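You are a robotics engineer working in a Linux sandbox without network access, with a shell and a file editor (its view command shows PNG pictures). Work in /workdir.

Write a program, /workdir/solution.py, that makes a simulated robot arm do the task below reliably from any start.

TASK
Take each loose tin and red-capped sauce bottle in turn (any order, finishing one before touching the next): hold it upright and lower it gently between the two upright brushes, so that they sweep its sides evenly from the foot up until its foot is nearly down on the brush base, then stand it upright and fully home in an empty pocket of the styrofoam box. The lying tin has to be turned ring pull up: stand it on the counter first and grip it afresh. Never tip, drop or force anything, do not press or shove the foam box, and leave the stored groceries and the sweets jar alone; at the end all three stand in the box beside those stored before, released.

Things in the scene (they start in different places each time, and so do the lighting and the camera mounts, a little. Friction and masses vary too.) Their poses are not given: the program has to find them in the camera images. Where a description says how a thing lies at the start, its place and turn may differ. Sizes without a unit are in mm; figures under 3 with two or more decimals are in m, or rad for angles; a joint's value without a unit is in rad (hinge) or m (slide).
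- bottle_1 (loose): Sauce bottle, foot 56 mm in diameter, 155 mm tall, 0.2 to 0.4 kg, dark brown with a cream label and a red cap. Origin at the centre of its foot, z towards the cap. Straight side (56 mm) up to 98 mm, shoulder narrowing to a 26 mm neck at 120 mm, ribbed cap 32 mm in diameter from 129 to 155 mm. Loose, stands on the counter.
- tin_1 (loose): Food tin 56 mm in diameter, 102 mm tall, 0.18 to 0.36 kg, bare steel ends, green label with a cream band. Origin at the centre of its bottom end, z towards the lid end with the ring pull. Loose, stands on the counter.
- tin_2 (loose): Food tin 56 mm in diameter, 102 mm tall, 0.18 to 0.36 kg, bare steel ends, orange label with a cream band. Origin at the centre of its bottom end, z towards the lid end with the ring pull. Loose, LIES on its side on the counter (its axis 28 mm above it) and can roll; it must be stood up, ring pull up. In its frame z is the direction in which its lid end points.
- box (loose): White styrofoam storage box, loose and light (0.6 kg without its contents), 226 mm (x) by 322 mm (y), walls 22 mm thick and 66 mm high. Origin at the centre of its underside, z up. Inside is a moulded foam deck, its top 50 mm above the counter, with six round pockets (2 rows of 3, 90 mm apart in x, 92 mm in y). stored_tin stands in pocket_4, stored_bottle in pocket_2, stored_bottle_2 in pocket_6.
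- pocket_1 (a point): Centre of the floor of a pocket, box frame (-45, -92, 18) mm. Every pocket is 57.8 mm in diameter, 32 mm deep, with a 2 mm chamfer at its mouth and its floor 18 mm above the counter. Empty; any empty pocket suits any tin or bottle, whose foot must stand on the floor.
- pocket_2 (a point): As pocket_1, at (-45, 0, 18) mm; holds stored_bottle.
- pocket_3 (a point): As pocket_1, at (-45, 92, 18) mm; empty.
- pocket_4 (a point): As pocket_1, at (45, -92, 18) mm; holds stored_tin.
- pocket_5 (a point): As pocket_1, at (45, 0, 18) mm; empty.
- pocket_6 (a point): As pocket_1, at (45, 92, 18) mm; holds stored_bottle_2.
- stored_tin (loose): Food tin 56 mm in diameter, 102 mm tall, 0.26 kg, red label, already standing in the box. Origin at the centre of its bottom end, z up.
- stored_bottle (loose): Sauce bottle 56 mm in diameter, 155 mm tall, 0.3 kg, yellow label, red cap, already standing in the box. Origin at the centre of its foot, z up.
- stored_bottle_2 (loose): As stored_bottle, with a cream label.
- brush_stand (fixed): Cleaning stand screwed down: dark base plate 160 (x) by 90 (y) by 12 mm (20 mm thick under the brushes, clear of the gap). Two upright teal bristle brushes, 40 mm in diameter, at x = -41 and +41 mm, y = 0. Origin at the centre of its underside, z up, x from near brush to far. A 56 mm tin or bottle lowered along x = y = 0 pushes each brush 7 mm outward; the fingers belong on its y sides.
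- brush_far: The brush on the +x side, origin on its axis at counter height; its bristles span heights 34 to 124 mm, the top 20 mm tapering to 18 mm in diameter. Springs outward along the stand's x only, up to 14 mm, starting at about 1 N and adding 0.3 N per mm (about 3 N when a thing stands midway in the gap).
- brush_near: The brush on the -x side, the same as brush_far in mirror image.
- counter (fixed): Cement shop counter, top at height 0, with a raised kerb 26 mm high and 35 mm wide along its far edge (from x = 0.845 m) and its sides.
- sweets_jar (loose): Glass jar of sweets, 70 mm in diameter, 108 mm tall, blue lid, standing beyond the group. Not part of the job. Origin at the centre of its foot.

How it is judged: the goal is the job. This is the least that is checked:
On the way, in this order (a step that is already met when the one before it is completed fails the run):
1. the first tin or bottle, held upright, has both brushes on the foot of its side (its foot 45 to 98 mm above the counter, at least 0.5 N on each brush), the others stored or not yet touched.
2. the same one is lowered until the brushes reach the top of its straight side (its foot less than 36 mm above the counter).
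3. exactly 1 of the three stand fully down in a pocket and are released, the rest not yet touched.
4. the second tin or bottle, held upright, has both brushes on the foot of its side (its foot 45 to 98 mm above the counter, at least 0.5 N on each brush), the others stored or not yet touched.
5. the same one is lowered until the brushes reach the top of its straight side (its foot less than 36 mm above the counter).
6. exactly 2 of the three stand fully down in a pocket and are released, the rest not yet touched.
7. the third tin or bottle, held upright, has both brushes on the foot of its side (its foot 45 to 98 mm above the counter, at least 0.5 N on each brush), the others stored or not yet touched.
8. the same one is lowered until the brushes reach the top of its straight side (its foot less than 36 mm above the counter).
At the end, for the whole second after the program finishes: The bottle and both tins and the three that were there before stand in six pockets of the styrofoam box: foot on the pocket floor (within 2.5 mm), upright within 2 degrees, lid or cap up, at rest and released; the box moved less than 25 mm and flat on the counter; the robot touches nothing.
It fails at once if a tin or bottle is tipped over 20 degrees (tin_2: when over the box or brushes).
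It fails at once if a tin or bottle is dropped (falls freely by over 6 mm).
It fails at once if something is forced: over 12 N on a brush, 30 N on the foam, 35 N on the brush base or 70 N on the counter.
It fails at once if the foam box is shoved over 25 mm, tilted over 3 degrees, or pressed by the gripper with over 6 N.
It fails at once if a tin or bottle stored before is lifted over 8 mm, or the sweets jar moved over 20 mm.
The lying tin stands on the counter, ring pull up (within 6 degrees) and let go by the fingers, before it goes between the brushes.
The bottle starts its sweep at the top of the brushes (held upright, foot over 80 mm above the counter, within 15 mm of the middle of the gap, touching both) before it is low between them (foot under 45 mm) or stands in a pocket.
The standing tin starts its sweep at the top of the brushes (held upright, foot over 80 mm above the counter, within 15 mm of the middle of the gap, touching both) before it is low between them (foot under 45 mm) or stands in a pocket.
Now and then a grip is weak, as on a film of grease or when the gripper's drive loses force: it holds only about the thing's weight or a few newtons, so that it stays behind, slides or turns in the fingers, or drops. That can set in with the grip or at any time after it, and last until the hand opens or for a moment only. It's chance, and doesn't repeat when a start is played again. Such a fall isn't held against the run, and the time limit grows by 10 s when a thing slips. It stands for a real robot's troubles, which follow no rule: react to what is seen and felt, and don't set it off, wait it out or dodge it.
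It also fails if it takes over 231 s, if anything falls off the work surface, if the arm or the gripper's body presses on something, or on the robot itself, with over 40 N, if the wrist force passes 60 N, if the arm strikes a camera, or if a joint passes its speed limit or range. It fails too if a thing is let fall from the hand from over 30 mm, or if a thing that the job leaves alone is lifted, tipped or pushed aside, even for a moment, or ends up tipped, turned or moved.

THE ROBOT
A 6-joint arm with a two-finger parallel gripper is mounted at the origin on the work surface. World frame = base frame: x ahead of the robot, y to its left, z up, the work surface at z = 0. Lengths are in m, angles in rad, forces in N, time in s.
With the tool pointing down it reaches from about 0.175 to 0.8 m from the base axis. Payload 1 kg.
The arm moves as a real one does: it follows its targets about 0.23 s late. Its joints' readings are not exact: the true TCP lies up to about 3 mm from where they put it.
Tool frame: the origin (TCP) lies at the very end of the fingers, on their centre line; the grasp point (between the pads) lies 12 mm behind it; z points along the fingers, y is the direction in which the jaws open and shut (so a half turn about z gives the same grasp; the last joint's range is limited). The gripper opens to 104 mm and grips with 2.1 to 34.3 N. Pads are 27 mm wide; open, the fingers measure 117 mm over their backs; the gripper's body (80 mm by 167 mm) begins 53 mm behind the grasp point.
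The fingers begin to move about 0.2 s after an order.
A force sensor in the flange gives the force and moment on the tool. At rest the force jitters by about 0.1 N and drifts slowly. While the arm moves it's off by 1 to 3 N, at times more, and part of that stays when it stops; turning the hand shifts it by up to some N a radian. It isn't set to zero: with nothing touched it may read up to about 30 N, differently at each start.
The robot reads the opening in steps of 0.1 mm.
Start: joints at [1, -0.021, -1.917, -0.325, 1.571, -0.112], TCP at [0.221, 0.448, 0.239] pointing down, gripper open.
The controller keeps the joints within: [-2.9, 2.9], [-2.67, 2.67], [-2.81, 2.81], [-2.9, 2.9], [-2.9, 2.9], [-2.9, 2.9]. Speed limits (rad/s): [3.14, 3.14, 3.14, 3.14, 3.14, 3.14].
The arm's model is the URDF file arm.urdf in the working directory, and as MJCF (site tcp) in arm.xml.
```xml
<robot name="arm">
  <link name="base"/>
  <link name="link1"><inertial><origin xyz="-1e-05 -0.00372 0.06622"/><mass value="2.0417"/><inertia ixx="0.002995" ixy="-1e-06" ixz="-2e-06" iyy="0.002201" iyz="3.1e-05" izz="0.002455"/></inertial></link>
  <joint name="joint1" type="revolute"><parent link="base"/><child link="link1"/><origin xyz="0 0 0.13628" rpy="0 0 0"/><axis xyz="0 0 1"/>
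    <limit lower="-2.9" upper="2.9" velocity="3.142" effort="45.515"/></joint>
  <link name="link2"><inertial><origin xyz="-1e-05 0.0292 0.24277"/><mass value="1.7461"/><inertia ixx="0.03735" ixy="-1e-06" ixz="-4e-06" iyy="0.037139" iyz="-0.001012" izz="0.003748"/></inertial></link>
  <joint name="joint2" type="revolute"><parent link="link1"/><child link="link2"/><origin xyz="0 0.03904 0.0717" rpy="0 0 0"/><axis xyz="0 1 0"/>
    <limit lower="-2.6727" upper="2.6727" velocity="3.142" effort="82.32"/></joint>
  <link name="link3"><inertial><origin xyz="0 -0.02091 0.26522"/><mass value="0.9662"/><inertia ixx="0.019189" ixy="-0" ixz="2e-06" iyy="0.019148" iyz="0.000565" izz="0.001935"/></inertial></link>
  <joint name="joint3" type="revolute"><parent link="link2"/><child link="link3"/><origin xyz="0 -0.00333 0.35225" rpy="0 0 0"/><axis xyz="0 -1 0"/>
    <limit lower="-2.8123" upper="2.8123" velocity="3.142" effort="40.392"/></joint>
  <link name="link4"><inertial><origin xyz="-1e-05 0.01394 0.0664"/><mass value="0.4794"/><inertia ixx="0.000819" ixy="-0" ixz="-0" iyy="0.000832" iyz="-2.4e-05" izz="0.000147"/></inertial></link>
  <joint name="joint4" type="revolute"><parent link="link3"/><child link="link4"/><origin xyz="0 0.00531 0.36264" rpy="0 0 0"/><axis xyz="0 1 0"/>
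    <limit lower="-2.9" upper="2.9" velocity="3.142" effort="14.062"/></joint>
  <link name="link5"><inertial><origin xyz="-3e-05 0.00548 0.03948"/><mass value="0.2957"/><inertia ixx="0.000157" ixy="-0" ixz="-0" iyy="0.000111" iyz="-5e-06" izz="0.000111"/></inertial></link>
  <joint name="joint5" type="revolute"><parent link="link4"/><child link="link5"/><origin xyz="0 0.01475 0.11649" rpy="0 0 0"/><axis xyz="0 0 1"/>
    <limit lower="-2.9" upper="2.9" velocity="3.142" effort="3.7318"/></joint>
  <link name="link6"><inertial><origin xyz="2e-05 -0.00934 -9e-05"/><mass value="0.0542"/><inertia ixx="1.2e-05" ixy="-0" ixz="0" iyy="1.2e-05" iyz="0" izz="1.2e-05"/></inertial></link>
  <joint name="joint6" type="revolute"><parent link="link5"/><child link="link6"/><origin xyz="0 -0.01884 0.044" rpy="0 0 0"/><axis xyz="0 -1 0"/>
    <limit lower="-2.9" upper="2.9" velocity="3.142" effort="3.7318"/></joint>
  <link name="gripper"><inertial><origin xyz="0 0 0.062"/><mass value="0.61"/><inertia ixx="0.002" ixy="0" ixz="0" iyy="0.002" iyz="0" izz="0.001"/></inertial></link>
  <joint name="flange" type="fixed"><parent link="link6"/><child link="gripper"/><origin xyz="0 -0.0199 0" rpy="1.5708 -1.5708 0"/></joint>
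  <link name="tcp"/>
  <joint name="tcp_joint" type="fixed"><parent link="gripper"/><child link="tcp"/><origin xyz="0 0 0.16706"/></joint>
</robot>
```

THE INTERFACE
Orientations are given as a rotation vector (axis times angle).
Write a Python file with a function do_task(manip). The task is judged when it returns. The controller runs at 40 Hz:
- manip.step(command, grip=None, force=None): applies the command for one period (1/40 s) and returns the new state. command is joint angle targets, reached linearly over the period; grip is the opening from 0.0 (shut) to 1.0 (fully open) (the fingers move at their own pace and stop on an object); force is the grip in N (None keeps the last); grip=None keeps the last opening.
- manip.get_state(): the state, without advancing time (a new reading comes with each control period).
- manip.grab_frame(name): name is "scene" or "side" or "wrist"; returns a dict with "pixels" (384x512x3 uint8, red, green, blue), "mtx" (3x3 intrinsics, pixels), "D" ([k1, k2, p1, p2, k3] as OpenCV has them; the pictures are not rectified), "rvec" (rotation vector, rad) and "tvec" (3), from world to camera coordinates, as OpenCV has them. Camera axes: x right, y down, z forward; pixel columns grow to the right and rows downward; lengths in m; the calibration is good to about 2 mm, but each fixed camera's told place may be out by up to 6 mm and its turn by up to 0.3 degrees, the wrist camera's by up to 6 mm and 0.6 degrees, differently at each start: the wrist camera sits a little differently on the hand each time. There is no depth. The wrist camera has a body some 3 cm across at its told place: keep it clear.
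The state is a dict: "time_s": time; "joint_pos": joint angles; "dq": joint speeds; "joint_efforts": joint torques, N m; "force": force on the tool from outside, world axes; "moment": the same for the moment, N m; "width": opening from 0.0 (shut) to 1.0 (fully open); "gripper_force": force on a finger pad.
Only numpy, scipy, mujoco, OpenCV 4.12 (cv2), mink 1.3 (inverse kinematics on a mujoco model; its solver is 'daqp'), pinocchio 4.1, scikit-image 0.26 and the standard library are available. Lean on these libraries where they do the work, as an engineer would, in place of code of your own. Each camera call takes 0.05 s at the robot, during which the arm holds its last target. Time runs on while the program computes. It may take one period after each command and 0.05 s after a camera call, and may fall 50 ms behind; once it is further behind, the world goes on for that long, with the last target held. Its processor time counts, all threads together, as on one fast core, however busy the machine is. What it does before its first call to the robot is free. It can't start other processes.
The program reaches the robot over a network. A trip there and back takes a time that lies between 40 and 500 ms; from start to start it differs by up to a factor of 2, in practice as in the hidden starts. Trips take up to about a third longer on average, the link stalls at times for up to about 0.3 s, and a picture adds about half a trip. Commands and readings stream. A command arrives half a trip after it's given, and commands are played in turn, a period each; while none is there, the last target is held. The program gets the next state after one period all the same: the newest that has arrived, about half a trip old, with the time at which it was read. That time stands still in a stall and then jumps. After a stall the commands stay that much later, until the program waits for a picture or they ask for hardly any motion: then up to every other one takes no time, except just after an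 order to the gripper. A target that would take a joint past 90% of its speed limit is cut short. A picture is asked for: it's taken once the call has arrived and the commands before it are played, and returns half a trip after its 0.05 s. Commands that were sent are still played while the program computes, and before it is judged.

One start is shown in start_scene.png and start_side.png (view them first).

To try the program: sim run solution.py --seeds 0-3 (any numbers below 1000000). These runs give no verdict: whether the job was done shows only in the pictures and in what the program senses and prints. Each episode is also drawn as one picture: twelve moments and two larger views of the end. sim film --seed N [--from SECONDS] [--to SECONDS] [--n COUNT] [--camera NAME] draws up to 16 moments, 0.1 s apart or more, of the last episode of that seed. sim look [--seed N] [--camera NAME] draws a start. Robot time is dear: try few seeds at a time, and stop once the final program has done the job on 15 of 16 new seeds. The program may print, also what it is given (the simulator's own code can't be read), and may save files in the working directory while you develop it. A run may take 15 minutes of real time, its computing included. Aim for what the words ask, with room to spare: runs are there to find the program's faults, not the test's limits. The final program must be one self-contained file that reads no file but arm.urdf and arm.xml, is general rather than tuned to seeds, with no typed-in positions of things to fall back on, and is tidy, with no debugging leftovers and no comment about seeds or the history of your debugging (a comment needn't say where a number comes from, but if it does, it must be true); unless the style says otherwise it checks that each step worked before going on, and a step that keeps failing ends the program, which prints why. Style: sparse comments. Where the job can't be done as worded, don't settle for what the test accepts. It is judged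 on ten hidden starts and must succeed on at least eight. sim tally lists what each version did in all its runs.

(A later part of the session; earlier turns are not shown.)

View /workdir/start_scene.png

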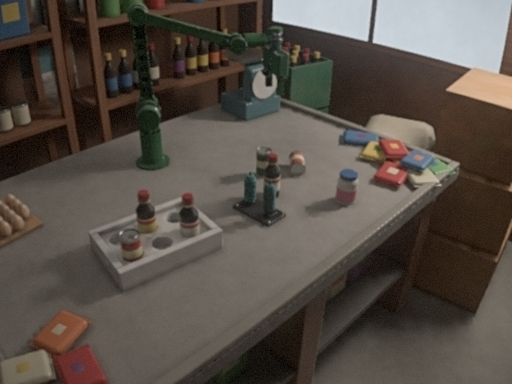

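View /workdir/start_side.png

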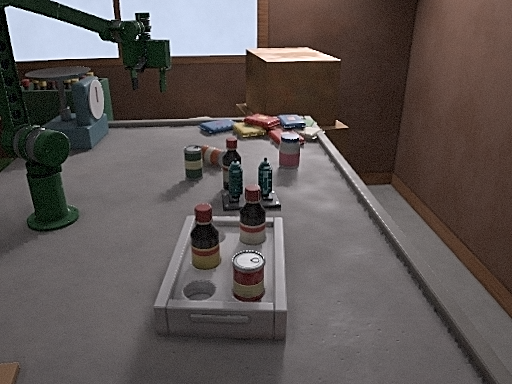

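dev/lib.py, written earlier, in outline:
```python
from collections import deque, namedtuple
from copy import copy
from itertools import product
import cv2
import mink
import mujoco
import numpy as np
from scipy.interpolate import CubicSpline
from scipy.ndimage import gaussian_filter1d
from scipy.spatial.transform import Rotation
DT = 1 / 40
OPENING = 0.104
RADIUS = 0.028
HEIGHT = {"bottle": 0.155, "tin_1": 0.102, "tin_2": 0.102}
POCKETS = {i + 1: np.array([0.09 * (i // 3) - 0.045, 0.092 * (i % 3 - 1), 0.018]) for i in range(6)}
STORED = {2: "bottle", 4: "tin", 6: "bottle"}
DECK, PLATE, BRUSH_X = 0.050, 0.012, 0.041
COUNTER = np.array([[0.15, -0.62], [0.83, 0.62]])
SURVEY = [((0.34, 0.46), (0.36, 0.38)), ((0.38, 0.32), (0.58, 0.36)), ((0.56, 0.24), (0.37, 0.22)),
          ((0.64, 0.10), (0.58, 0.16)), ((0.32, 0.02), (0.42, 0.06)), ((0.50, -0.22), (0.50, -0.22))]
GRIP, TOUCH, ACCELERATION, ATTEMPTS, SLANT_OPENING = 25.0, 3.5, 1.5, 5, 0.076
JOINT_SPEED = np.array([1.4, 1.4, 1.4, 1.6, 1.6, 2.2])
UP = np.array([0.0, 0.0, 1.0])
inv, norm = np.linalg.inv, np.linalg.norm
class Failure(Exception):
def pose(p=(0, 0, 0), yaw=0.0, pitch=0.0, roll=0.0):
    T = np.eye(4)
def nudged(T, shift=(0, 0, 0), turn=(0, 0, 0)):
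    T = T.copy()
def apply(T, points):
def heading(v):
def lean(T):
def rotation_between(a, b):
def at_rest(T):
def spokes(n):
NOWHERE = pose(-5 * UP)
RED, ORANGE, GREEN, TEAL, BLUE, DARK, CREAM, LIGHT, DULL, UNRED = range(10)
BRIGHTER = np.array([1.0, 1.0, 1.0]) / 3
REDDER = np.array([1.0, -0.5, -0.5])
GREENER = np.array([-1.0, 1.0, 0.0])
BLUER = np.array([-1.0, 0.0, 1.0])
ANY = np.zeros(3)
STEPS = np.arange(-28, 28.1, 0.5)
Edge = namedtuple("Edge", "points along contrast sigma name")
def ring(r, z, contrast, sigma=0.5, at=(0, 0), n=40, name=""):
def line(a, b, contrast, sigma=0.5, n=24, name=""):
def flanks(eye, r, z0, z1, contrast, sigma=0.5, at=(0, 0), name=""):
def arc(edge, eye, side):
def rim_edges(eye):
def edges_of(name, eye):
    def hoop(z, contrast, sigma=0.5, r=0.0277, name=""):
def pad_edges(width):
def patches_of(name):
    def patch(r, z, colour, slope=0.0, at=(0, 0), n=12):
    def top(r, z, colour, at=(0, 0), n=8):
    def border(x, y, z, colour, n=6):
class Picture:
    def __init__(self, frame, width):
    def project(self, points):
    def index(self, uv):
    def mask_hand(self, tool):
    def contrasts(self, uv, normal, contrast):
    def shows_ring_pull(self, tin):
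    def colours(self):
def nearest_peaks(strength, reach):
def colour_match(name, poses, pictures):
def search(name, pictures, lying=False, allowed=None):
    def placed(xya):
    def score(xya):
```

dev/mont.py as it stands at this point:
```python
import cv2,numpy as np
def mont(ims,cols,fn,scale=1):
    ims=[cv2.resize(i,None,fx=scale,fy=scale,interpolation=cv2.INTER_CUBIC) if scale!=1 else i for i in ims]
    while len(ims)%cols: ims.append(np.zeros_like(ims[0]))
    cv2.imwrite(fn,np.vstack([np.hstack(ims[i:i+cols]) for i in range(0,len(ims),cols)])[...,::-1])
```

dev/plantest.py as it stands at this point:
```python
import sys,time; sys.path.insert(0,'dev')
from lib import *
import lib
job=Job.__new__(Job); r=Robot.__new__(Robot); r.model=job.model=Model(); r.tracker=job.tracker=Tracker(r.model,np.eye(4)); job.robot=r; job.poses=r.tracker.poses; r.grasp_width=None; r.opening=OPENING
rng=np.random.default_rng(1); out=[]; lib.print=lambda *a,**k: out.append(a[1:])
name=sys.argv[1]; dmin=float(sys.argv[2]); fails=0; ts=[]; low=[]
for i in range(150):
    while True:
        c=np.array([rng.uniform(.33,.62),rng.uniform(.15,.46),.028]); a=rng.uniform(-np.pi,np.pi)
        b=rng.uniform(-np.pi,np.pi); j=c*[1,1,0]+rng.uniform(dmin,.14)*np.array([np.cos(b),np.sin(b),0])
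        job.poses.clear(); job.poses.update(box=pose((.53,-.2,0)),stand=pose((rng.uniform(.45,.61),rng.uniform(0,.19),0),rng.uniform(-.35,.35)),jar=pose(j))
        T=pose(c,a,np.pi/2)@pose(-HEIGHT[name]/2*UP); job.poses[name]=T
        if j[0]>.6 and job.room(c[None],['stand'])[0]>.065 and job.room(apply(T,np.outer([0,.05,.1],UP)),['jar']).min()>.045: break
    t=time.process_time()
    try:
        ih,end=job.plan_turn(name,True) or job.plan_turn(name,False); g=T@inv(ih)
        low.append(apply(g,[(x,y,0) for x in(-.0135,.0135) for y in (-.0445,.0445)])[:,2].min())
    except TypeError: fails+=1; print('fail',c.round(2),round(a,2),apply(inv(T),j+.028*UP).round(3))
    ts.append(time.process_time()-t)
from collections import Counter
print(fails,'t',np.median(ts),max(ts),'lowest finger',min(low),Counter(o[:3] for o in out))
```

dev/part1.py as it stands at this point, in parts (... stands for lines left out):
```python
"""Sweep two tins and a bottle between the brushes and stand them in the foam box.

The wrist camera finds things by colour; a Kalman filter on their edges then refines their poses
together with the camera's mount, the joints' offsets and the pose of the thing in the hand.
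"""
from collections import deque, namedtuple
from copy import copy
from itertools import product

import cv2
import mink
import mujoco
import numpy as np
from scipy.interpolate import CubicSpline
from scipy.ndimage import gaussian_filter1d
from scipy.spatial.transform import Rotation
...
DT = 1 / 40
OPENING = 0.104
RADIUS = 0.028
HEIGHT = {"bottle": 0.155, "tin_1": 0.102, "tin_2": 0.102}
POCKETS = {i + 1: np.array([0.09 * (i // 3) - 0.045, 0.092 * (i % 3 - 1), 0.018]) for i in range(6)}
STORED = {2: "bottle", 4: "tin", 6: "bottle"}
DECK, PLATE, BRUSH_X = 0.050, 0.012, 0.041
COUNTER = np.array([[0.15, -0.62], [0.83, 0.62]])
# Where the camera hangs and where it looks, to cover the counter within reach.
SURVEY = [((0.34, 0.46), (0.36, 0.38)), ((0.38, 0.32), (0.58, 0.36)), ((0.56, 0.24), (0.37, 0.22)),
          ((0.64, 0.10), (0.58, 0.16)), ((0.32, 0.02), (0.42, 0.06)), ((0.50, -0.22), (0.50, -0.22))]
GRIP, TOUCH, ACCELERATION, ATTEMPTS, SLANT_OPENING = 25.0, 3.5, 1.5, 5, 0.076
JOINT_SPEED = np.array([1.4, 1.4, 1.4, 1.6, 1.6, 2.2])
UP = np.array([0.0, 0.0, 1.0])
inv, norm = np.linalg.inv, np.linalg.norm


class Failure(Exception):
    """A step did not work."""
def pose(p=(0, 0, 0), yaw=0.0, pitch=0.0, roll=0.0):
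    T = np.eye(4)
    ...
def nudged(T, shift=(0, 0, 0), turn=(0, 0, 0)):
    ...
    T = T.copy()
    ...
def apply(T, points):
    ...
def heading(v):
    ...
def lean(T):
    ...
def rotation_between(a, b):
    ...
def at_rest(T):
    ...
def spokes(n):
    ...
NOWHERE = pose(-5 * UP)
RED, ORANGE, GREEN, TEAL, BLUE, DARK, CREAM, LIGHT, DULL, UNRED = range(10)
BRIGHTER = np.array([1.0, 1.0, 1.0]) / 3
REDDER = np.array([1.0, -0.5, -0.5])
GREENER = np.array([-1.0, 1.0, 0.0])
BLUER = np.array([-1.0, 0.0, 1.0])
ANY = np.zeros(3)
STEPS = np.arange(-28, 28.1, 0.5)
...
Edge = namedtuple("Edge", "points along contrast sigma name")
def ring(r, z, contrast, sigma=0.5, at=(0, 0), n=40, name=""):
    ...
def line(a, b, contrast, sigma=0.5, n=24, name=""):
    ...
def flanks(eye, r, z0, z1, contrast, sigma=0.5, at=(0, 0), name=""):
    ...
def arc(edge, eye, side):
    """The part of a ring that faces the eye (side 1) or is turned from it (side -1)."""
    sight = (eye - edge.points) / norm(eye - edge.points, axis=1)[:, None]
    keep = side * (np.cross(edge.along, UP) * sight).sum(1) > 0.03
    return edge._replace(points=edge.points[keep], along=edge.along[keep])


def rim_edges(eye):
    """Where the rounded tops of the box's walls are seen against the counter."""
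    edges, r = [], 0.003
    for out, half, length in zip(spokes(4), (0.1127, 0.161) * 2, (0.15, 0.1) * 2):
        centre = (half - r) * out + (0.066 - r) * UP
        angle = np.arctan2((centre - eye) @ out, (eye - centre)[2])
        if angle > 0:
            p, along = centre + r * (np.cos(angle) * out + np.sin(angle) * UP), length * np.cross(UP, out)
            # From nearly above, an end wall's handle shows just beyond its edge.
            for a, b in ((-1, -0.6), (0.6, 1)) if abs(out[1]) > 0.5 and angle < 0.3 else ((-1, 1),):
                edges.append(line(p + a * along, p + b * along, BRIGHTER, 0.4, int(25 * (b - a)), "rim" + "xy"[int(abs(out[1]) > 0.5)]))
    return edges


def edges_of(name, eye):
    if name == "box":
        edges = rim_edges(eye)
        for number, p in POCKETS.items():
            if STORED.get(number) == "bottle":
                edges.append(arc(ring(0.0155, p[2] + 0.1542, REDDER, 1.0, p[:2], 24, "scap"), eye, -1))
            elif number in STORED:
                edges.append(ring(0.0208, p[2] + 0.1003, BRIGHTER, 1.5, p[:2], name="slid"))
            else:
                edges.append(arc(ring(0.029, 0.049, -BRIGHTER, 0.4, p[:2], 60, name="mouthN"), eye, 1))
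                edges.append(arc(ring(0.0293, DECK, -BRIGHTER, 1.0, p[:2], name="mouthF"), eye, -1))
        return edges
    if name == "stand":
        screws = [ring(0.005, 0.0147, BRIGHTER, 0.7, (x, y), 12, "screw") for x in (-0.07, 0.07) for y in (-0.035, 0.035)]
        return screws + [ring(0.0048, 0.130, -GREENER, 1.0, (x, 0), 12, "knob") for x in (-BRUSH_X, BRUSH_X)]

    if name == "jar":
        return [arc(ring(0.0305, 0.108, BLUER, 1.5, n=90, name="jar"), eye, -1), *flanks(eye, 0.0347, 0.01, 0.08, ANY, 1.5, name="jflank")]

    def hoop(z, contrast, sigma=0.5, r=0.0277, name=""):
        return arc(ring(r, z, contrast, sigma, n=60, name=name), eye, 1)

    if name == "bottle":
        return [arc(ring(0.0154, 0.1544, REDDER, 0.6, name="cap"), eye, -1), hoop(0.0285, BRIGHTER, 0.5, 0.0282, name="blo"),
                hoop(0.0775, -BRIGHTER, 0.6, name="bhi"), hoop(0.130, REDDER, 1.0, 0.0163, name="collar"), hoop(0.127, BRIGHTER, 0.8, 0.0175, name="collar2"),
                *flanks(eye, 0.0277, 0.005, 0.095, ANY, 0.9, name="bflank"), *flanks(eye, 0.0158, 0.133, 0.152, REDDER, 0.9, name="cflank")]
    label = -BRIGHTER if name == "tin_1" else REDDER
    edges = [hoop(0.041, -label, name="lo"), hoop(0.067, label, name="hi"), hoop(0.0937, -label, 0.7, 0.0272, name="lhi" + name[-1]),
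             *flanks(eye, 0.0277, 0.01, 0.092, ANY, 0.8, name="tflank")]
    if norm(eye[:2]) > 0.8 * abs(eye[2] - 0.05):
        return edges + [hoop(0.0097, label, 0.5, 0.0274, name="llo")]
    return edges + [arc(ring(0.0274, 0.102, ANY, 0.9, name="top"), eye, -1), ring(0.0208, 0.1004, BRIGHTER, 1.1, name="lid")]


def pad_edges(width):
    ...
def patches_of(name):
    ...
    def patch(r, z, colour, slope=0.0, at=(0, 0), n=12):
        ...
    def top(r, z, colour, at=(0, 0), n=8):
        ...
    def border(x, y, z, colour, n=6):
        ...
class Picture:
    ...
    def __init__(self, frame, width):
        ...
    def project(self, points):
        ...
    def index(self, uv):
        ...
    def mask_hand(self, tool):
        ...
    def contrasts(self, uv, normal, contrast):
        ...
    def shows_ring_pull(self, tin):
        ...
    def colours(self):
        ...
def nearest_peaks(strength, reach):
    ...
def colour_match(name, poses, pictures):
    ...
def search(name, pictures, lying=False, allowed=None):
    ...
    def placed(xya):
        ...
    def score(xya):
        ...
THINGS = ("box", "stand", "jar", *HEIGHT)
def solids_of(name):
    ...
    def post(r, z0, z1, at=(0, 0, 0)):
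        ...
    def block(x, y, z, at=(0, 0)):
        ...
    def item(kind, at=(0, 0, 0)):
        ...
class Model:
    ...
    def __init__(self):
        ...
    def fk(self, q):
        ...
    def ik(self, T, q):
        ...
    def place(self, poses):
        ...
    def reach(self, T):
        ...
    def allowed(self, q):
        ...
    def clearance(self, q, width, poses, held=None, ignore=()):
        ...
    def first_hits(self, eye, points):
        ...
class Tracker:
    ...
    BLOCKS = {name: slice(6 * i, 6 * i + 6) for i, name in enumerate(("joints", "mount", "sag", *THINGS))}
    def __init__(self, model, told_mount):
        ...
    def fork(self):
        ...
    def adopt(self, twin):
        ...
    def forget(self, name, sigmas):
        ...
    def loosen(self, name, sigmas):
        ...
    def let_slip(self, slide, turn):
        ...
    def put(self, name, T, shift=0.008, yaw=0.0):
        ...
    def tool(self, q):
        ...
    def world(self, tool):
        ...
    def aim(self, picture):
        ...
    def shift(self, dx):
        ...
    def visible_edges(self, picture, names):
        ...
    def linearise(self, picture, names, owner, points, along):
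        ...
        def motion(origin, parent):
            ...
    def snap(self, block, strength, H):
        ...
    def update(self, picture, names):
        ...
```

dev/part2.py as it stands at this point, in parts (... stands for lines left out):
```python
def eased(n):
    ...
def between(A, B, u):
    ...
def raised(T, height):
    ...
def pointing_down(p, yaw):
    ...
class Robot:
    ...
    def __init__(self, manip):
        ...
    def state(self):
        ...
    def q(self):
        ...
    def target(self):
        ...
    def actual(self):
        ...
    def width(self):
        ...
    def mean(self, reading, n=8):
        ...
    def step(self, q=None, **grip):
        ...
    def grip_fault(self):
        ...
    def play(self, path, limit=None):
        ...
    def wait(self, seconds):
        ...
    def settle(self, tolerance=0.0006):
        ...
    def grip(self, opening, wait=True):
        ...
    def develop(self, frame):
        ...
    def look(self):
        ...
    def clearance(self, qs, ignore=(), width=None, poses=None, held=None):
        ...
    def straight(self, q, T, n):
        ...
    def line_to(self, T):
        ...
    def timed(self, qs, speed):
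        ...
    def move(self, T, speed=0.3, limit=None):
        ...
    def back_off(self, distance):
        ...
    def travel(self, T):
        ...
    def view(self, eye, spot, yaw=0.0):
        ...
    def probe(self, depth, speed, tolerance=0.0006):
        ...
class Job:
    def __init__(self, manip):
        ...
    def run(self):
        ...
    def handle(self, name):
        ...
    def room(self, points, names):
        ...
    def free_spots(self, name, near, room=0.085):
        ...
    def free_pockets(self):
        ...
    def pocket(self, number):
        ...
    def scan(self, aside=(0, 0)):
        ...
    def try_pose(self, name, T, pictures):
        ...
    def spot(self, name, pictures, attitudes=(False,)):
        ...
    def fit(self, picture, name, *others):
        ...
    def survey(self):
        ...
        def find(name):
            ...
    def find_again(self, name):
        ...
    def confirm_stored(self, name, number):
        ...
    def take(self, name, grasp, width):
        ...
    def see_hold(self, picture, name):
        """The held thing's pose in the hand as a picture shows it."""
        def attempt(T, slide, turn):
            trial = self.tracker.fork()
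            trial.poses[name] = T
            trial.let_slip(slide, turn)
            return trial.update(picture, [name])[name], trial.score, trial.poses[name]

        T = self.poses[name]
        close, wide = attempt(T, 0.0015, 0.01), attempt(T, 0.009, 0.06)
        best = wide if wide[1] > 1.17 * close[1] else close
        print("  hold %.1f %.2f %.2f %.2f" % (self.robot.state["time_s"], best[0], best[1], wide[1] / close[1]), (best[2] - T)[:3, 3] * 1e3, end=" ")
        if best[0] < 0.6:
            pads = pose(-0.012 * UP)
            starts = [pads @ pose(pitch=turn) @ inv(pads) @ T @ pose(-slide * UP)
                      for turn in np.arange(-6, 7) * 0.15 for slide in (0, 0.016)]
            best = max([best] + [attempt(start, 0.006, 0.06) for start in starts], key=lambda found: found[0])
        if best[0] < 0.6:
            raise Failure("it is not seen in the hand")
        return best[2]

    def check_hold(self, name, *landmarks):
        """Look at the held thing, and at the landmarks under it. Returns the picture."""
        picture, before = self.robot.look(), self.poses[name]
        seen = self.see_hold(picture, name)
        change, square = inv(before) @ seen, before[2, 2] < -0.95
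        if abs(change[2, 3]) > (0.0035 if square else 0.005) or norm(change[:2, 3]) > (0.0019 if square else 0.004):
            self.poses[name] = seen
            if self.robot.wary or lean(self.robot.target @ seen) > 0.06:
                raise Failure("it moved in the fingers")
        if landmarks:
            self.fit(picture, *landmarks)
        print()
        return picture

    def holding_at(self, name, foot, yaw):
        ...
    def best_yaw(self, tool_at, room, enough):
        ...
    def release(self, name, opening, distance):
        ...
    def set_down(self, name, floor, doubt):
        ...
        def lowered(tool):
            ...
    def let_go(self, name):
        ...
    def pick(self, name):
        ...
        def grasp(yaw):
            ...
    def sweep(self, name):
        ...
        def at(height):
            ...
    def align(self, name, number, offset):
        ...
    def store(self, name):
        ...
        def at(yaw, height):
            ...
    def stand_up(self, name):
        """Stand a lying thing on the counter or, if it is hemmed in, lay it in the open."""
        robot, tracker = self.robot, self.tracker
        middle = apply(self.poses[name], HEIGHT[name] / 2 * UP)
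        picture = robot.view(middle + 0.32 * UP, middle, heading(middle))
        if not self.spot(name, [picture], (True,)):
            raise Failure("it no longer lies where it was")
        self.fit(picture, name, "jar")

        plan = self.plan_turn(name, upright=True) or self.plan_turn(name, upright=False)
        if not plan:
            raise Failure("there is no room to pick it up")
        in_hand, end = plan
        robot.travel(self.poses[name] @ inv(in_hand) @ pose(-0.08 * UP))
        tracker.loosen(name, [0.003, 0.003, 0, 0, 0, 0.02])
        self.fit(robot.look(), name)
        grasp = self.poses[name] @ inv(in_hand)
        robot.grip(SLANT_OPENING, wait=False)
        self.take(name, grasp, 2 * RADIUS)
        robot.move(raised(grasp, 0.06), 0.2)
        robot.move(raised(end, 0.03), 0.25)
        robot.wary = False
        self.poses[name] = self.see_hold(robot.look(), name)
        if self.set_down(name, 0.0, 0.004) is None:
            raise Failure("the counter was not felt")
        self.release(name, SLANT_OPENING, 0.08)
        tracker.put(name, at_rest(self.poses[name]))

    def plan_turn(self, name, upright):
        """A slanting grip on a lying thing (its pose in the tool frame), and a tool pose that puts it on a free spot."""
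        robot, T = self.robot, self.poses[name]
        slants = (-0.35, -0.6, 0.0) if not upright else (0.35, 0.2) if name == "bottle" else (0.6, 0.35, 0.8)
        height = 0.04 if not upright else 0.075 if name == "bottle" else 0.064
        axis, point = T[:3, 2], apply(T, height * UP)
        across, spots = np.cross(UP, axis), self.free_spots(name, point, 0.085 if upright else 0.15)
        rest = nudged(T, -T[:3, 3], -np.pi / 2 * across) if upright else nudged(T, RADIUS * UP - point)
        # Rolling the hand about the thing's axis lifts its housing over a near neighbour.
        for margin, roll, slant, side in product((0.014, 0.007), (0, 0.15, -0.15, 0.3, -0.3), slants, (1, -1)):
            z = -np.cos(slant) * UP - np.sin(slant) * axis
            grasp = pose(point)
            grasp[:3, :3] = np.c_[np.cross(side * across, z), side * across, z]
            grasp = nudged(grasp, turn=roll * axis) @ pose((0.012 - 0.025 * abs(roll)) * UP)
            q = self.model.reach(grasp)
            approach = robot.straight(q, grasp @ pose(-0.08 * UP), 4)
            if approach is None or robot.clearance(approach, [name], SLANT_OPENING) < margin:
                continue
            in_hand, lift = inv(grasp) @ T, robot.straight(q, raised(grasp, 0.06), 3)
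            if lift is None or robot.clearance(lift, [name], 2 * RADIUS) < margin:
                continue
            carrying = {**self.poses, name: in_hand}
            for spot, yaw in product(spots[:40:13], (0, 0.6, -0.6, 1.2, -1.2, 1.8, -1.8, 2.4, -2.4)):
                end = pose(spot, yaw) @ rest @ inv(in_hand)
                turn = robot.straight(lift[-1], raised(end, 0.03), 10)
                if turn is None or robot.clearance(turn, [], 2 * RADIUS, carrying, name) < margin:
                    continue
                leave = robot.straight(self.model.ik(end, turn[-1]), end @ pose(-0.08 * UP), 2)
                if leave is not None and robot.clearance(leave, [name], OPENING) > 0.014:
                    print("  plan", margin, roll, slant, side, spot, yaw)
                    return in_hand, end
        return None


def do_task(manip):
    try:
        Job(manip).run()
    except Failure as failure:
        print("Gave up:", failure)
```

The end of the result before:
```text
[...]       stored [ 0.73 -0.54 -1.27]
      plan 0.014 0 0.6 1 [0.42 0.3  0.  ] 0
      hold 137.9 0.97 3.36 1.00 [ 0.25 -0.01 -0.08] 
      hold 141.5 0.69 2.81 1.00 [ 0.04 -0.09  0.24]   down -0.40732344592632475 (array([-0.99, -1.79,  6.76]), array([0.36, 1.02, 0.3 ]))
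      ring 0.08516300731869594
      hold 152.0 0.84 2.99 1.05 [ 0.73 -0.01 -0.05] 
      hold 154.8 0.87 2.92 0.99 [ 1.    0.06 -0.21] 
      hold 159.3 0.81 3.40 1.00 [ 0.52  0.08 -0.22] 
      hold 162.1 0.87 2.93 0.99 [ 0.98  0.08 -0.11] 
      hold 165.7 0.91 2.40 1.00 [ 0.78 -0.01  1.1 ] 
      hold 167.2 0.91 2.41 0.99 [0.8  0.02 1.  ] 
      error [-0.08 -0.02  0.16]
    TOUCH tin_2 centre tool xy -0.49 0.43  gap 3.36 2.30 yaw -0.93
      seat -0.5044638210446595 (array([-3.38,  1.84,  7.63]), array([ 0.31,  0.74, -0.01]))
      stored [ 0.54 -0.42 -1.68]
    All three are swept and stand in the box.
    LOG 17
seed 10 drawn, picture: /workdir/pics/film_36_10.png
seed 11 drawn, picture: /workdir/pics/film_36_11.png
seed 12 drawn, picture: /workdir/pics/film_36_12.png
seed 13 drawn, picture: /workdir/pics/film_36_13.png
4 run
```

```bash
cd /workdir; cat dev/show.py; cat > dev/res.py <<'E'
import sys,pickle; sys.path.insert(0,'dev')
from lib import *
np.set_printoptions(precision=2,suppress=True,linewidth=250)
m=Model()
for k in sys.argv[1:]:
    L=pickle.load(open('data/r_%s.pkl'%k,'rb')); F=L['fits']
    first=[f for f in F if f['names']==['box','pads']][-1]['poses']['box']
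    for i,f in enumerate(F):
        if f['held'] and f['names']==['box']:
            uv,n,r,found,names=f['debug']; names=np.array(names); H,owner,points,along,var=f['dbg2']
            pk={'bottle':3,'tin_1':1,'tin_2':5}[f['held']]
            print(k,i,f['held'],'box-first',(apply(f['poses']['box'],POCKETS[pk])-apply(first,POCKETS[pk]))[:2]*1e3,'sag',f['sag'][:3]*1e3,' '.join('%s:%d/%.2f'%(a,(found&(names==a)).sum(),np.median(r[found&(names==a)])) for a in sorted(set(names)) if (found&(names==a)).any()))
E
python3 dev/res.py 16 17 18 19
```

```text
import sys,pickle; sys.path.insert(0,'dev')
from mont import *
L=pickle.load(open('data/r_%s.pkl'%sys.argv[1],'rb')); F=L['fits']; a,b=(int(x) for x in sys.argv[2:4]); ims=[]; s=float(sys.argv[4]) if len(sys.argv)>4 else 1
for i,f in list(enumerate(F))[a:b]:
    fr=f['frame']; im=cv2.resize(cv2.undistort(fr['pixels'],fr['mtx'],np.array(fr['D'])),None,fx=s,fy=s,interpolation=cv2.INTER_CUBIC)
    uv,n,r,fo,_=f['debug']
    for p,c,d in zip(uv,r,fo): cv2.circle(im,tuple(np.round((p+.5)*s-.5).astype(int).tolist()),1,(0,255,0) if d and abs(c)<1 else (255,255,0) if d else (255,0,255),-1)
    cv2.putText(im,'%d t=%.1f '%(i,f['t'])+' '.join('%s %.2f'%kv for kv in f['r'].items()),(5,15),0,.5,(0,255,255)); ims.append(im)
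mont(ims,int(4/s+.4),'pics/a.png'); print(len(F))
16 37 bottle box-first [0.07 0.  ] sag [-0.04 -0.    0.08] mouthF:37/0.22 mouthN:60/0.10 rimx:31/0.07 rimy:40/0.02 scap:27/-0.16 slid:10/-0.05
16 40 bottle box-first [ 0.06 -0.06] sag [ 0.03  0.06 -0.01] mouthF:22/0.04 mouthN:43/0.05 rimx:20/0.04 rimy:38/0.01 scap:24/-0.23
16 54 tin_1 box-first [-0.6   0.24] sag [ 0.11 -0.03 -0.48] mouthF:14/-0.34 mouthN:37/0.04 rimx:14/-0.02 slid:40/-0.23
16 57 tin_1 box-first [-0.7   0.31] sag [ 0.11 -0.08 -0.05] mouthN:9/0.05 rimx:8/0.00 slid:20/-0.95
16 79 tin_2 box-first [-0.4   0.06] sag [-0.08  0.04 -0.48] mouthF:1/-0.36 mouthN:20/-0.16 rimx:50/-0.34 rimy:23/0.09 slid:40/0.34
16 82 tin_2 box-first [-0.25 -0.03] sag [-0.05  0.01 -0.57] rimx:35/-0.04 rimy:10/0.01 slid:40/0.87
17 43 bottle box-first [-0.3  -0.02] sag [-0.05  0.02 -0.06] mouthF:32/-0.31 mouthN:61/-0.03 rimx:27/0.00 rimy:41/-0.04 scap:27/-0.29 slid:2/0.13
17 46 bottle box-first [-0.34 -0.03] sag [ 0.01  0.04 -0.05] mouthF:14/-0.59 mouthN:45/-0.05 rimx:16/0.01 rimy:37/0.03 scap:21/-0.37
17 60 tin_1 box-first [-0.61  0.32] sag [ 0.08 -0.05 -0.53] mouthF:13/0.21 mouthN:37/0.02 rimx:15/-0.02 slid:40/0.15
17 63 tin_1 box-first [-0.68  0.34] sag [ 0.1  -0.06 -0.15] mouthN:9/0.01 rimx:8/0.02 slid:22/-0.63
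17 85 tin_2 box-first [-0.53  0.2 ] sag [-0.04  0.01 -0.28] mouthF:1/-0.46 mouthN:20/-0.14 rimx:48/-0.07 rimy:16/0.12 slid:40/0.27
17 88 tin_2 box-first [-0.46  0.12] sag [-0.    0.04 -0.38] rimx:34/-0.05 rimy:3/0.05 slid:40/0.78
18 44 bottle box-first [0.12 0.17] sag [-0.06  0.01 -0.07] mouthF:46/-0.09 mouthN:65/0.05 rimx:27/0.07 rimy:12/-0.06 scap:28/-0.02 slid:5/-0.86
18 47 bottle box-first [0.1  0.09] sag [ 0.01  0.06 -0.13] mouthF:31/-0.15 mouthN:46/0.10 rimx:14/0.07 rimy:10/-0.06 scap:23/0.00
18 61 tin_1 box-first [-0.36  0.59] sag [ 0.07 -0.05 -0.16] mouthF:15/-0.24 mouthN:39/0.01 rimx:18/-0.03 slid:39/-0.30
18 64 tin_1 box-first [-0.44  0.62] sag [ 0.07 -0.03  0.05] mouthN:13/-0.01 rimx:8/0.01 slid:24/-0.38
18 86 tin_2 box-first [-0.27  0.33] sag [-0.05  0.06 -0.33] mouthF:2/-1.50 mouthN:20/-0.30 rimx:51/-0.26 rimy:20/0.11 slid:39/0.45
18 89 tin_2 box-first [-0.14  0.24] sag [-0.06  0.03 -0.48] rimx:38/-0.06 rimy:7/0.07 slid:40/0.69
19 36 bottle box-first [-0.17  0.18] sag [-0.05  0.01 -0.11] mouthF:24/0.23 mouthN:60/0.20 rimx:36/0.10 rimy:36/0.05 scap:26/-0.04
19 39 bottle box-first [-0.23  0.13] sag [-0.04  0.08 -0.11] mouthF:11/0.07 mouthN:42/0.16 rimx:27/0.09 rimy:33/-0.03 scap:26/-0.22
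19 53 tin_1 box-first [0.19 0.7 ] sag [-0.04 -0.13  0.28] mouthF:3/0.05 mouthN:26/-0.01 rimx:12/0.21 slid:32/-0.04
19 56 tin_1 box-first [0.19 0.69] sag [-0.01  0.03  0.06] mouthN:4/-0.05 rimx:10/0.02 slid:14/-1.46
19 59 tin_1 box-first [0.1  0.83] sag [ 0.01 -0.02  0.2 ] mouthN:19/-0.05 rimx:11/0.04 slid:15/-1.28
19 62 tin_1 box-first [0.23 1.01] sag [-0.15 -0.17 -0.18] mouthN:6/-0.01 rimx:10/-0.01 slid:11/0.39
19 65 tin_1 box-first [0.18 1.01] sag [0.03 0.01 0.09] mouthN:15/-0.01 rimx:10/0.04 slid:14/-1.00
19 87 tin_2 box-first [-0.11  0.55] sag [ 0.08  0.12 -0.6 ] mouthN:19/-0.15 rimx:46/-0.10 rimy:18/0.15 slid:40/0.06
19 90 tin_2 box-first [-0.04  0.39] sag [ 0.03  0.1  -0.65] rimx:32/-0.05 rimy:4/0.13 slid:40/0.25
```

```bash
cd /workdir; cat > dev/show2.py <<'E'
import sys,pickle; sys.path.insert(0,'dev')
from mont import *
ims=[]; s=1.4
for a in sys.argv[1:]:
    k,i=a.split(':'); f=pickle.load(open('data/r_%s.pkl'%k,'rb'))['fits'][int(i)]
    fr=f['frame']; im=cv2.resize(cv2.undistort(fr['pixels'],fr['mtx'],np.array(fr['D'])),None,fx=s,fy=s,interpolation=cv2.INTER_CUBIC)
    uv,n,r,fo,_=f['debug']
    for p,c,d in zip(uv,r,fo): cv2.circle(im,tuple(np.round((p+.5)*s-.5).astype(int).tolist()),1,(0,255,0) if d and abs(c)<1 else (255,255,0) if d else (255,0,255),-1)
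    cv2.putText(im,a,(5,15),0,.5,(0,255,255)); ims.append(im)
mont(ims,2,'pics/a.png')
E
python3 dev/show2.py 19:53 19:56 19:87 19:90
```

View /workdir/pics/a.png

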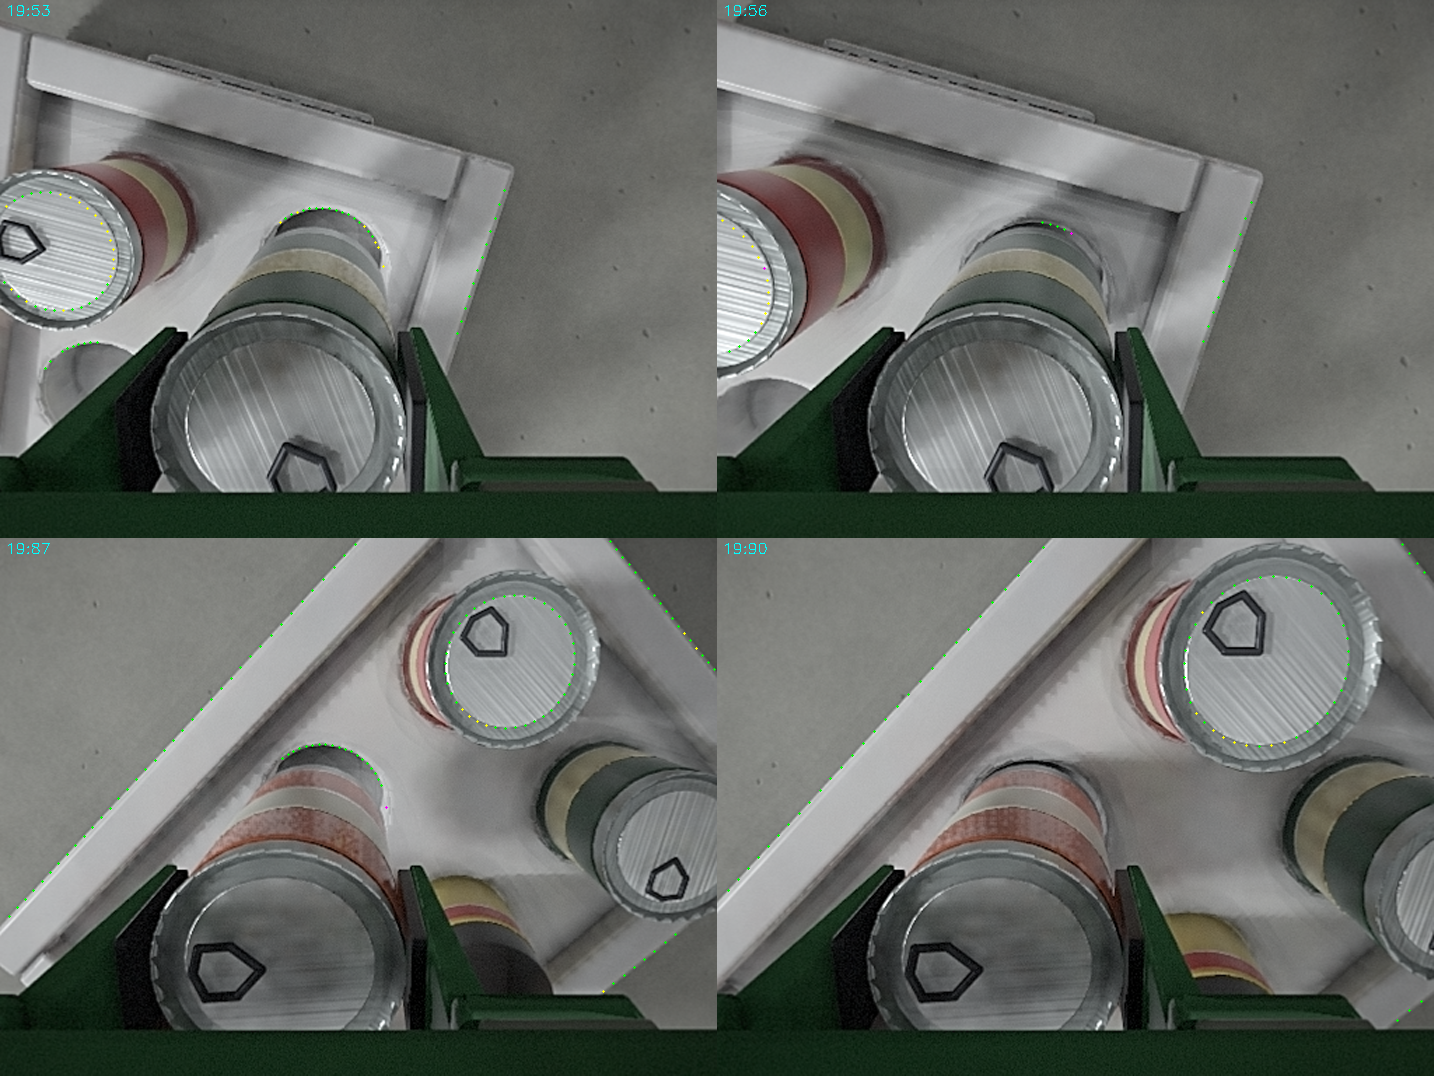

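```bash
cd /workdir; cat > dev/replay2.py <<'E'
import sys,pickle; sys.path.insert(0,'dev')
import lib
from lib import *
np.set_printoptions(precision=2,suppress=True,linewidth=200,legacy='1.25')
m=Model()
truth={16:[(0,-.16),(.08,.15),(-.08,.49)],18:[(0,-.13),(-.21,.07),(-.36,.56)],19:[(0,-.09),(.04,1.07),(-.42,.59)],17:[(-.05,-.23),(-.06,.29),(-.49,.43)]}
Ls={k:pickle.load(open('data/r_%s.pkl'%k,'rb')) for k in truth}
eo=lib.edges_of
def run(label,mod,loosen=.001,second=True):
  out=[]
  for k in truth:
    L=Ls[k]; F=L['fits']
    tm=inv(m.fk(L['calls'][0][1]['joint_pos']))@Picture(F[0]['frame'],.1).told; tr=Tracker(m,tm); seen={}
    lib.edges_of=lambda n,e:[x for x in (mod(a,tr,e) for a in eo(n,e)) if x is not None]
    start=[i for i,f in enumerate(F) if f['names']==['box','pads']][0]
    fp=[f for f in F if f['names']==['pads']][-1]
    for f in [fp]+F[start:]:
        names=f['names']
        if not (names==['pads'] or 'box' in names): continue
        p=Picture(f['frame'],f['width']); p.q=f['q']; tr.held=f['held']
        if 'box' in names and 'box' not in tr.poses: tr.put('box',f['poses']['box'],.004,.04)
        for n,T in f['poses'].items():
            if n in HEIGHT: tr.poses[n]=T
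        if f['held']:
            name=f['held']; seen[name]=seen.get(name,0)+1
            if seen[name]==1: tr.loosen('box',[loosen,loosen,0,0,0,3*loosen])
            if seen[name]>2: continue
            tr.update(p,names)
            if seen[name]==2:
                tool=tr.tool(p.q); T=tool@tr.poses[name]; pk={'bottle':3,'tin_1':1,'tin_2':5}[name]
                old=nudged(m.fk(f['q']+f['offsets']),f['sag'][:3],f['sag'][3:])@f['poses'][name]
                e=(apply(tr.poses['box'],POCKETS[pk])-T[:3,3])@tool[:3,:3]; e0=(apply(f['poses']['box'],POCKETS[pk])-old[:3,3])@tool[:3,:3]
                out.append(np.array(truth[k][list(HEIGHT).index(name)])-(e-e0)[:2]*1e3); tr.filled.add(pk)
        elif names[0] in HEIGHT:
            if second: tr.update(p,['box'])
        else: tr.update(p,names)
  o=np.array(out).reshape(4,3,2); print(label,'rms',np.sqrt((o**2).mean((0,1))),'\n x',o[:,:,0].T.ravel(),'\n y',o[:,:,1].T.ravel())
run('same',lambda a,tr,e:a)
run('no stored near',lambda a,tr,e:None if a.name in('slid','scap') and e[2]<.38 else a)
run('no stored ever',lambda a,tr,e:None if a.name in('slid','scap') else a)
run('no stored near, tight',lambda a,tr,e:None if a.name in('slid','scap') and e[2]<.38 else a,.0004)
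run('mouth only',lambda a,tr,e:None if a.name in('slid','scap','rimx','rimy') and e[2]<.38 else a)
run('rim only',lambda a,tr,e:None if a.name in('slid','scap','mouthF','mouthN') and e[2]<.38 else a)
run('no F',lambda a,tr,e:None if a.name in('slid','scap','mouthF') and e[2]<.38 else a)
E
python3 dev/replay2.py
```

```text
same rms [0.28 0.32] 
 x [-0.02 -0.03  0.   -0.07  0.06 -0.23  0.45 -0.09 -0.08 -0.45 -0.44 -0.54] 
 y [-0.15 -0.14 -0.08 -0.22  0.16  0.05 -0.15  0.27  0.49  0.51  0.59  0.42]
no stored near rms [0.28 0.45] 
 x [ 0.02  0.03 -0.11 -0.25  0.04 -0.2   0.04 -0.14 -0.12 -0.44 -0.51 -0.59] 
 y [-0.16 -0.17 -0.03 -0.23  0.16  0.06  1.1   0.25  0.48  0.52  0.61  0.4 ]
no stored ever rms [0.34 0.44] 
 x [-0.02  0.07 -0.2  -0.27  0.05 -0.22 -0.01 -0.37 -0.17 -0.44 -0.67 -0.64] 
 y [-0.13 -0.19 -0.02 -0.26  0.19  0.03  1.11  0.18  0.47  0.51  0.54  0.36]
no stored near, tight rms [0.3  0.45] 
 x [ 0.02  0.08 -0.09 -0.23  0.04 -0.19 -0.17 -0.38 -0.11 -0.44 -0.5  -0.59] 
 y [-0.16 -0.19 -0.08 -0.23  0.16  0.05  1.09  0.18  0.49  0.52  0.61  0.39]
mouth only rms [0.2 0.3] 
 x [ 0.06  0.14 -0.05 -0.19 -0.09 -0.24  0.19 -0.11  0.08 -0.33 -0.25 -0.37] 
 y [-0.15 -0.33 -0.1  -0.29  0.35  0.06  0.37  0.51  0.07  0.3   0.34  0.35]
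rim only rms [0.33 0.44] 
 x [-0.05  0.07 -0.16 -0.15 -0.06 -0.27 -0.48 -0.4  -0.13 -0.37 -0.53 -0.61] 
 y [-0.08 -0.05  0.04 -0.15  0.13  0.07  1.06  0.07  0.5   0.57  0.63  0.38]
no F rms [0.3  0.46] 
 x [ 0.04  0.1  -0.11 -0.26  0.07 -0.23  0.03 -0.41 -0.11 -0.38 -0.48 -0.61] 
 y [-0.17 -0.2  -0.05 -0.22  0.15  0.06  1.11  0.16  0.49  0.55  0.64  0.39]
```

```bash
cd /workdir; sed -i '/^run(/d' dev/replay2.py; cat >> dev/replay2.py <<'E'
for f in (2,3,5):
    run('x%d'%f,lambda a,tr,e:a._replace(sigma=a.sigma*f) if a.name in('slid','scap','rimx','rimy') and e[2]<.38 else a)
run('x4 loose',lambda a,tr,e:a._replace(sigma=a.sigma*4) if a.name in('slid','scap','rimx','rimy') and e[2]<.38 else a,.002)
run('x4 tight',lambda a,tr,e:a._replace(sigma=a.sigma*4) if a.name in('slid','scap','rimx','rimy') and e[2]<.38 else a,.0005)
run('x4 always',lambda a,tr,e:a._replace(sigma=a.sigma*4) if a.name in('slid','scap','rimx','rimy') else a)
run('x4 F too',lambda a,tr,e:a._replace(sigma=a.sigma*4) if a.name in('slid','scap','rimx','rimy','mouthF') and e[2]<.38 else a)
E
python3 dev/replay2.py
```

```text
x2 rms [0.3  0.29] 
 x [ 0.03  0.07 -0.05 -0.17  0.03 -0.21  0.42 -0.09 -0.07 -0.49 -0.52 -0.53] 
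 y [-0.17 -0.17 -0.07 -0.21  0.16  0.06 -0.08  0.3   0.44  0.44  0.52  0.37]
x3 rms [0.29 0.28] 
 x [ 0.06  0.07 -0.05 -0.18  0.04 -0.25  0.39 -0.08 -0.08 -0.45 -0.51 -0.53] 
 y [-0.18 -0.21 -0.08 -0.23  0.18  0.07  0.08  0.33  0.32  0.37  0.5   0.4 ]
x5 rms [0.22 0.26] 
 x [ 0.05  0.1  -0.05 -0.19  0.04 -0.3   0.28 -0.07  0.02 -0.24 -0.37 -0.4 ] 
 y [-0.16 -0.28 -0.08 -0.27  0.22  0.06  0.29  0.39  0.06  0.1   0.48  0.31]
x4 loose rms [0.29 0.27] 
 x [ 0.06  0.1  -0.06 -0.19  0.06 -0.19  0.51 -0.04 -0.02 -0.43 -0.52 -0.45] 
 y [-0.17 -0.25 -0.06 -0.24  0.19  0.05  0.22  0.36  0.2   0.35  0.45  0.35]
x4 tight rms [0.25 0.28] 
 x [ 0.04  0.1  -0.06 -0.19  0.04 -0.23  0.25 -0.14 -0.01 -0.35 -0.42 -0.53] 
 y [-0.16 -0.25 -0.08 -0.25  0.21  0.09  0.28  0.36  0.1   0.27  0.53  0.41]
x4 always rms [0.34 0.32] 
 x [-0.05  0.04 -0.25 -0.34 -0.1  -0.22 -0.04 -0.34 -0.1  -0.47 -0.58 -0.65] 
 y [-0.11 -0.21  0.1  -0.25  0.21  0.06  0.35  0.29  0.34  0.4   0.63  0.41]
x4 F too rms [0.27 0.26] 
 x [ 0.03  0.12 -0.06 -0.23  0.05 -0.25  0.43 -0.07 -0.01 -0.36 -0.48 -0.45] 
 y [-0.17 -0.24 -0.07 -0.21  0.2   0.09  0.25  0.37  0.09  0.28  0.48  0.36]
```

```bash
cd /workdir; python3 - <<'E'
s=open('dev/part1.py').read()
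def rep(a,b):
    global s
    assert s.count(a)==1,(a,s.count(a)); s=s.replace(a,b)
rep('''def rim_edges(eye):''','''def rim_edges(eye, sigma):''')
rep('''BRIGHTER, 0.4, int(25 * (b - a))''','''BRIGHTER, sigma, int(25 * (b - a))''')
rep('''        edges = rim_edges(eye)
''','''        # Close up, only the pockets' own mouths are exact enough to aim by.
        doubt = 5 if eye[2] < 0.43 else 1
        edges = rim_edges(eye, 0.4 * doubt)
''')
rep('REDDER, 1.0, p[:2], 24, "scap")','REDDER, doubt, p[:2], 24, "scap")')
rep('BRIGHTER, 1.5, p[:2], name="slid")','BRIGHTER, 1.5 * doubt, p[:2], name="slid")')
rep('''GRIP, TOUCH, ACCELERATION, ATTEMPTS, SLANT_OPENING = 25.0, 3.5, 1.5, 5, 0.076
''','''# How far along the tool's x the edge fit misplaces the foot of a thing held from above.
HOLD_BIAS = {"bottle": 0.0003, "tin_1": 0.00085, "tin_2": 0.00085}
SLANT_OPENING = 0.076
GRIP, TOUCH = 25.0, 3.5
ATTEMPTS = 5
ACCELERATION = 1.5
''')
open('dev/part1.py','w').write(s)
s=open('dev/part2.py').read()
rep('''        return best[2]
''','''        return nudged(best[2], (-HOLD_BIAS[name] * (T[2, 2] < -0.95), 0, 0))
''')
rep('''(0.0019 if square else 0.004):
            self.poses[name] = seen
            if self.robot.wary or lean(self.robot.target @ seen) > 0.06:
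                raise Failure("it moved in the fingers")
''','''(0.0025 if square else 0.004):
            self.poses[name] = seen
            if self.robot.wary or lean(self.robot.target @ seen) > 0.06:
                raise Failure("it moved in the fingers")
        elif not self.robot.wary and abs(swing := (seen - before)[0, 3]) > 0.0005:
            self.poses[name] = nudged(before, (swing, 0, 0))
''')
a=s.index("        plan = self.plan_turn(name, upright=True)"); b=s.index("def do_task")
s=s[:a]+'''        plan = self.plan_turn(name, upright=True) or self.plan_turn(name, upright=False)
        if not plan:
            raise Failure("there is no room to pick it up")
        in_hand, rise, end = plan
        robot.travel(self.poses[name] @ inv(in_hand) @ pose(-0.08 * UP))
        tracker.loosen(name, [0.003, 0.003, 0, 0, 0, 0.02])
        self.fit(robot.look(), name)
        grasp = self.poses[name] @ inv(in_hand)
        robot.grip(SLANT_OPENING, wait=False)
        self.take(name, grasp, 2 * RADIUS)
        robot.move(raised(grasp, rise), 0.2)
        robot.move(raised(end, rise - 0.03), 0.25)
        robot.wary = False
        self.poses[name] = self.see_hold(robot.look(), name)
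        if self.set_down(name, 0.0, 0.004) is None:
            raise Failure("the counter was not felt")
        self.release(name, SLANT_OPENING, 0.08)
        tracker.put(name, at_rest(self.poses[name]))

    def slanting_grasps(self, name, heights, slants):
        """Tool poses and joint angles that grip a lying thing clear of its neighbours, the plainest first."""
        robot, T = self.robot, self.poses[name]
        axis, across = T[:3, 2], np.cross(UP, T[:3, 2])
        tight = []
        # Rolling the hand about the thing's axis lifts its housing over a near neighbour.
        for roll, height, slant, side in product((0, 0.15, -0.15, 0.3, -0.3), heights, slants, (1, -1)):
            z = -np.cos(slant) * UP - np.sin(slant) * axis
            grasp = pose(apply(T, height * UP))
            grasp[:3, :3] = np.c_[np.cross(side * across, z), side * across, z]
            grasp = nudged(grasp, turn=roll * axis) @ pose((0.012 - 0.025 * abs(roll)) * UP)
            q = self.model.reach(grasp)
            if q is None or robot.clearance([q], [name], SLANT_OPENING) < 0.006:
                continue
            approach = robot.straight(q, grasp @ pose(-0.08 * UP), 4)
            gap = 0 if approach is None else robot.clearance(approach, [name], SLANT_OPENING)
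            if gap > 0.014:
                yield grasp, q, 0.014
            if gap > 0.006:
                tight.append((gap, grasp, q))
        for _, grasp, q in sorted(tight, key=lambda option: -option[0]):
            yield grasp, q, 0.006

    def plan_turn(self, name, upright):
        """For a lying thing: its pose in the hand, how far to lift it, and a tool pose that puts it on a free spot."""
        robot, T = self.robot, self.poses[name]
        middle = apply(T, HEIGHT[name] / 2 * UP)
        if upright:
            choices = ((0.075,), (0.35, 0.2)) if name == "bottle" else ((0.064,), (0.6, 0.35, 0.8))
            rest = nudged(T, -T[:3, 3], np.pi / 2 * np.cross(T[:3, 2], UP))
            yaws = (0, 0.6, -0.6, 1.2, -1.2, 1.8, -1.8, 2.4, -2.4)
        else:
            choices, rest, yaws = ((0.05, 0.03, 0.07), (0, -0.2, 0.2, -0.4, 0.4)), nudged(T, RADIUS * UP - middle), (0, 0.8, -0.8)
        spots = self.free_spots(name, middle, 0.085 if upright else 0.14)[:40:13]
        for grasp, q, margin in islice(self.slanting_grasps(name, *choices), 8):
            in_hand = inv(grasp) @ T
            carrying = {**self.poses, name: in_hand}
            for rise in (0.06,) if upright else (0.06, 0.16):
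                lift = robot.straight(q, raised(grasp, rise), 4)
                if lift is None or robot.clearance(lift, [name], 2 * RADIUS) < margin:
                    continue
                for spot, yaw in product(spots, yaws):
                    end = pose(spot, yaw) @ rest @ inv(in_hand)
                    turn = robot.straight(lift[-1], raised(end, rise - 0.03), 10)
                    if turn is None or robot.clearance(turn, [], 2 * RADIUS, carrying, name) < margin:
                        continue
                    leave = robot.straight(self.model.ik(end, turn[-1]), end @ pose(-0.08 * UP), 2)
                    if leave is not None and robot.clearance(leave, [name], OPENING) > 0.014:
                        print("  plan", upright, margin, rise, spot, yaw)
                        return in_hand, rise, end
        return None


'''+s[b:]
open('dev/part2.py','w').write(s)
s=open('dev/part1.py').read()
rep("from itertools import product","from itertools import islice, product")
open('dev/part1.py','w').write(s)
E
cat dev/part1.py dev/part2.py > dev/lib.py; sed -i 's/ih,end=/ih,_,end=/' dev/plantest.py
cat > dev/plan13.py <<'E'
import sys,time,pickle; sys.path.insert(0,'dev')
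from lib import *
job=Job.__new__(Job); r=Robot.__new__(Robot); r.model=job.model=Model(); r.tracker=job.tracker=Tracker(r.model,np.eye(4)); job.robot=r; job.poses=r.tracker.poses; r.grasp_width=None; r.opening=OPENING
job.poses.update(pickle.load(open('data/r_13.pkl','rb'))['fits'][-1]['poses'])
for u in (True,False):
    t=time.time(); print(job.plan_turn('bottle',u) is not None, time.time()-t)
E
python3 dev/plan13.py; python3 dev/plantest.py tin_2 .095 & python3 dev/plantest.py bottle .11; wait
```

```text
False 0.012712955474853516
  plan False 0.014 0.06 [0.5  0.42 0.  ] 0
True 0.012510061264038086
0 t 0.026316650000000275 0.11967985999999997 lowest finger 0.0026024267001163934 Counter({(True, 0.014, 0.06): 105, (False, 0.014, 0.06): 34, (True, 0.006, 0.06): 9, (False, 0.006, 0.06): 2})
0 t 0.052338144999999336 0.9225906000000013 lowest finger 0.006388606539650902 Counter({(True, 0.014, 0.06): 105, (False, 0.014, 0.06): 17, (True, 0.006, 0.06): 15, (False, 0.014, 0.16): 13})
```

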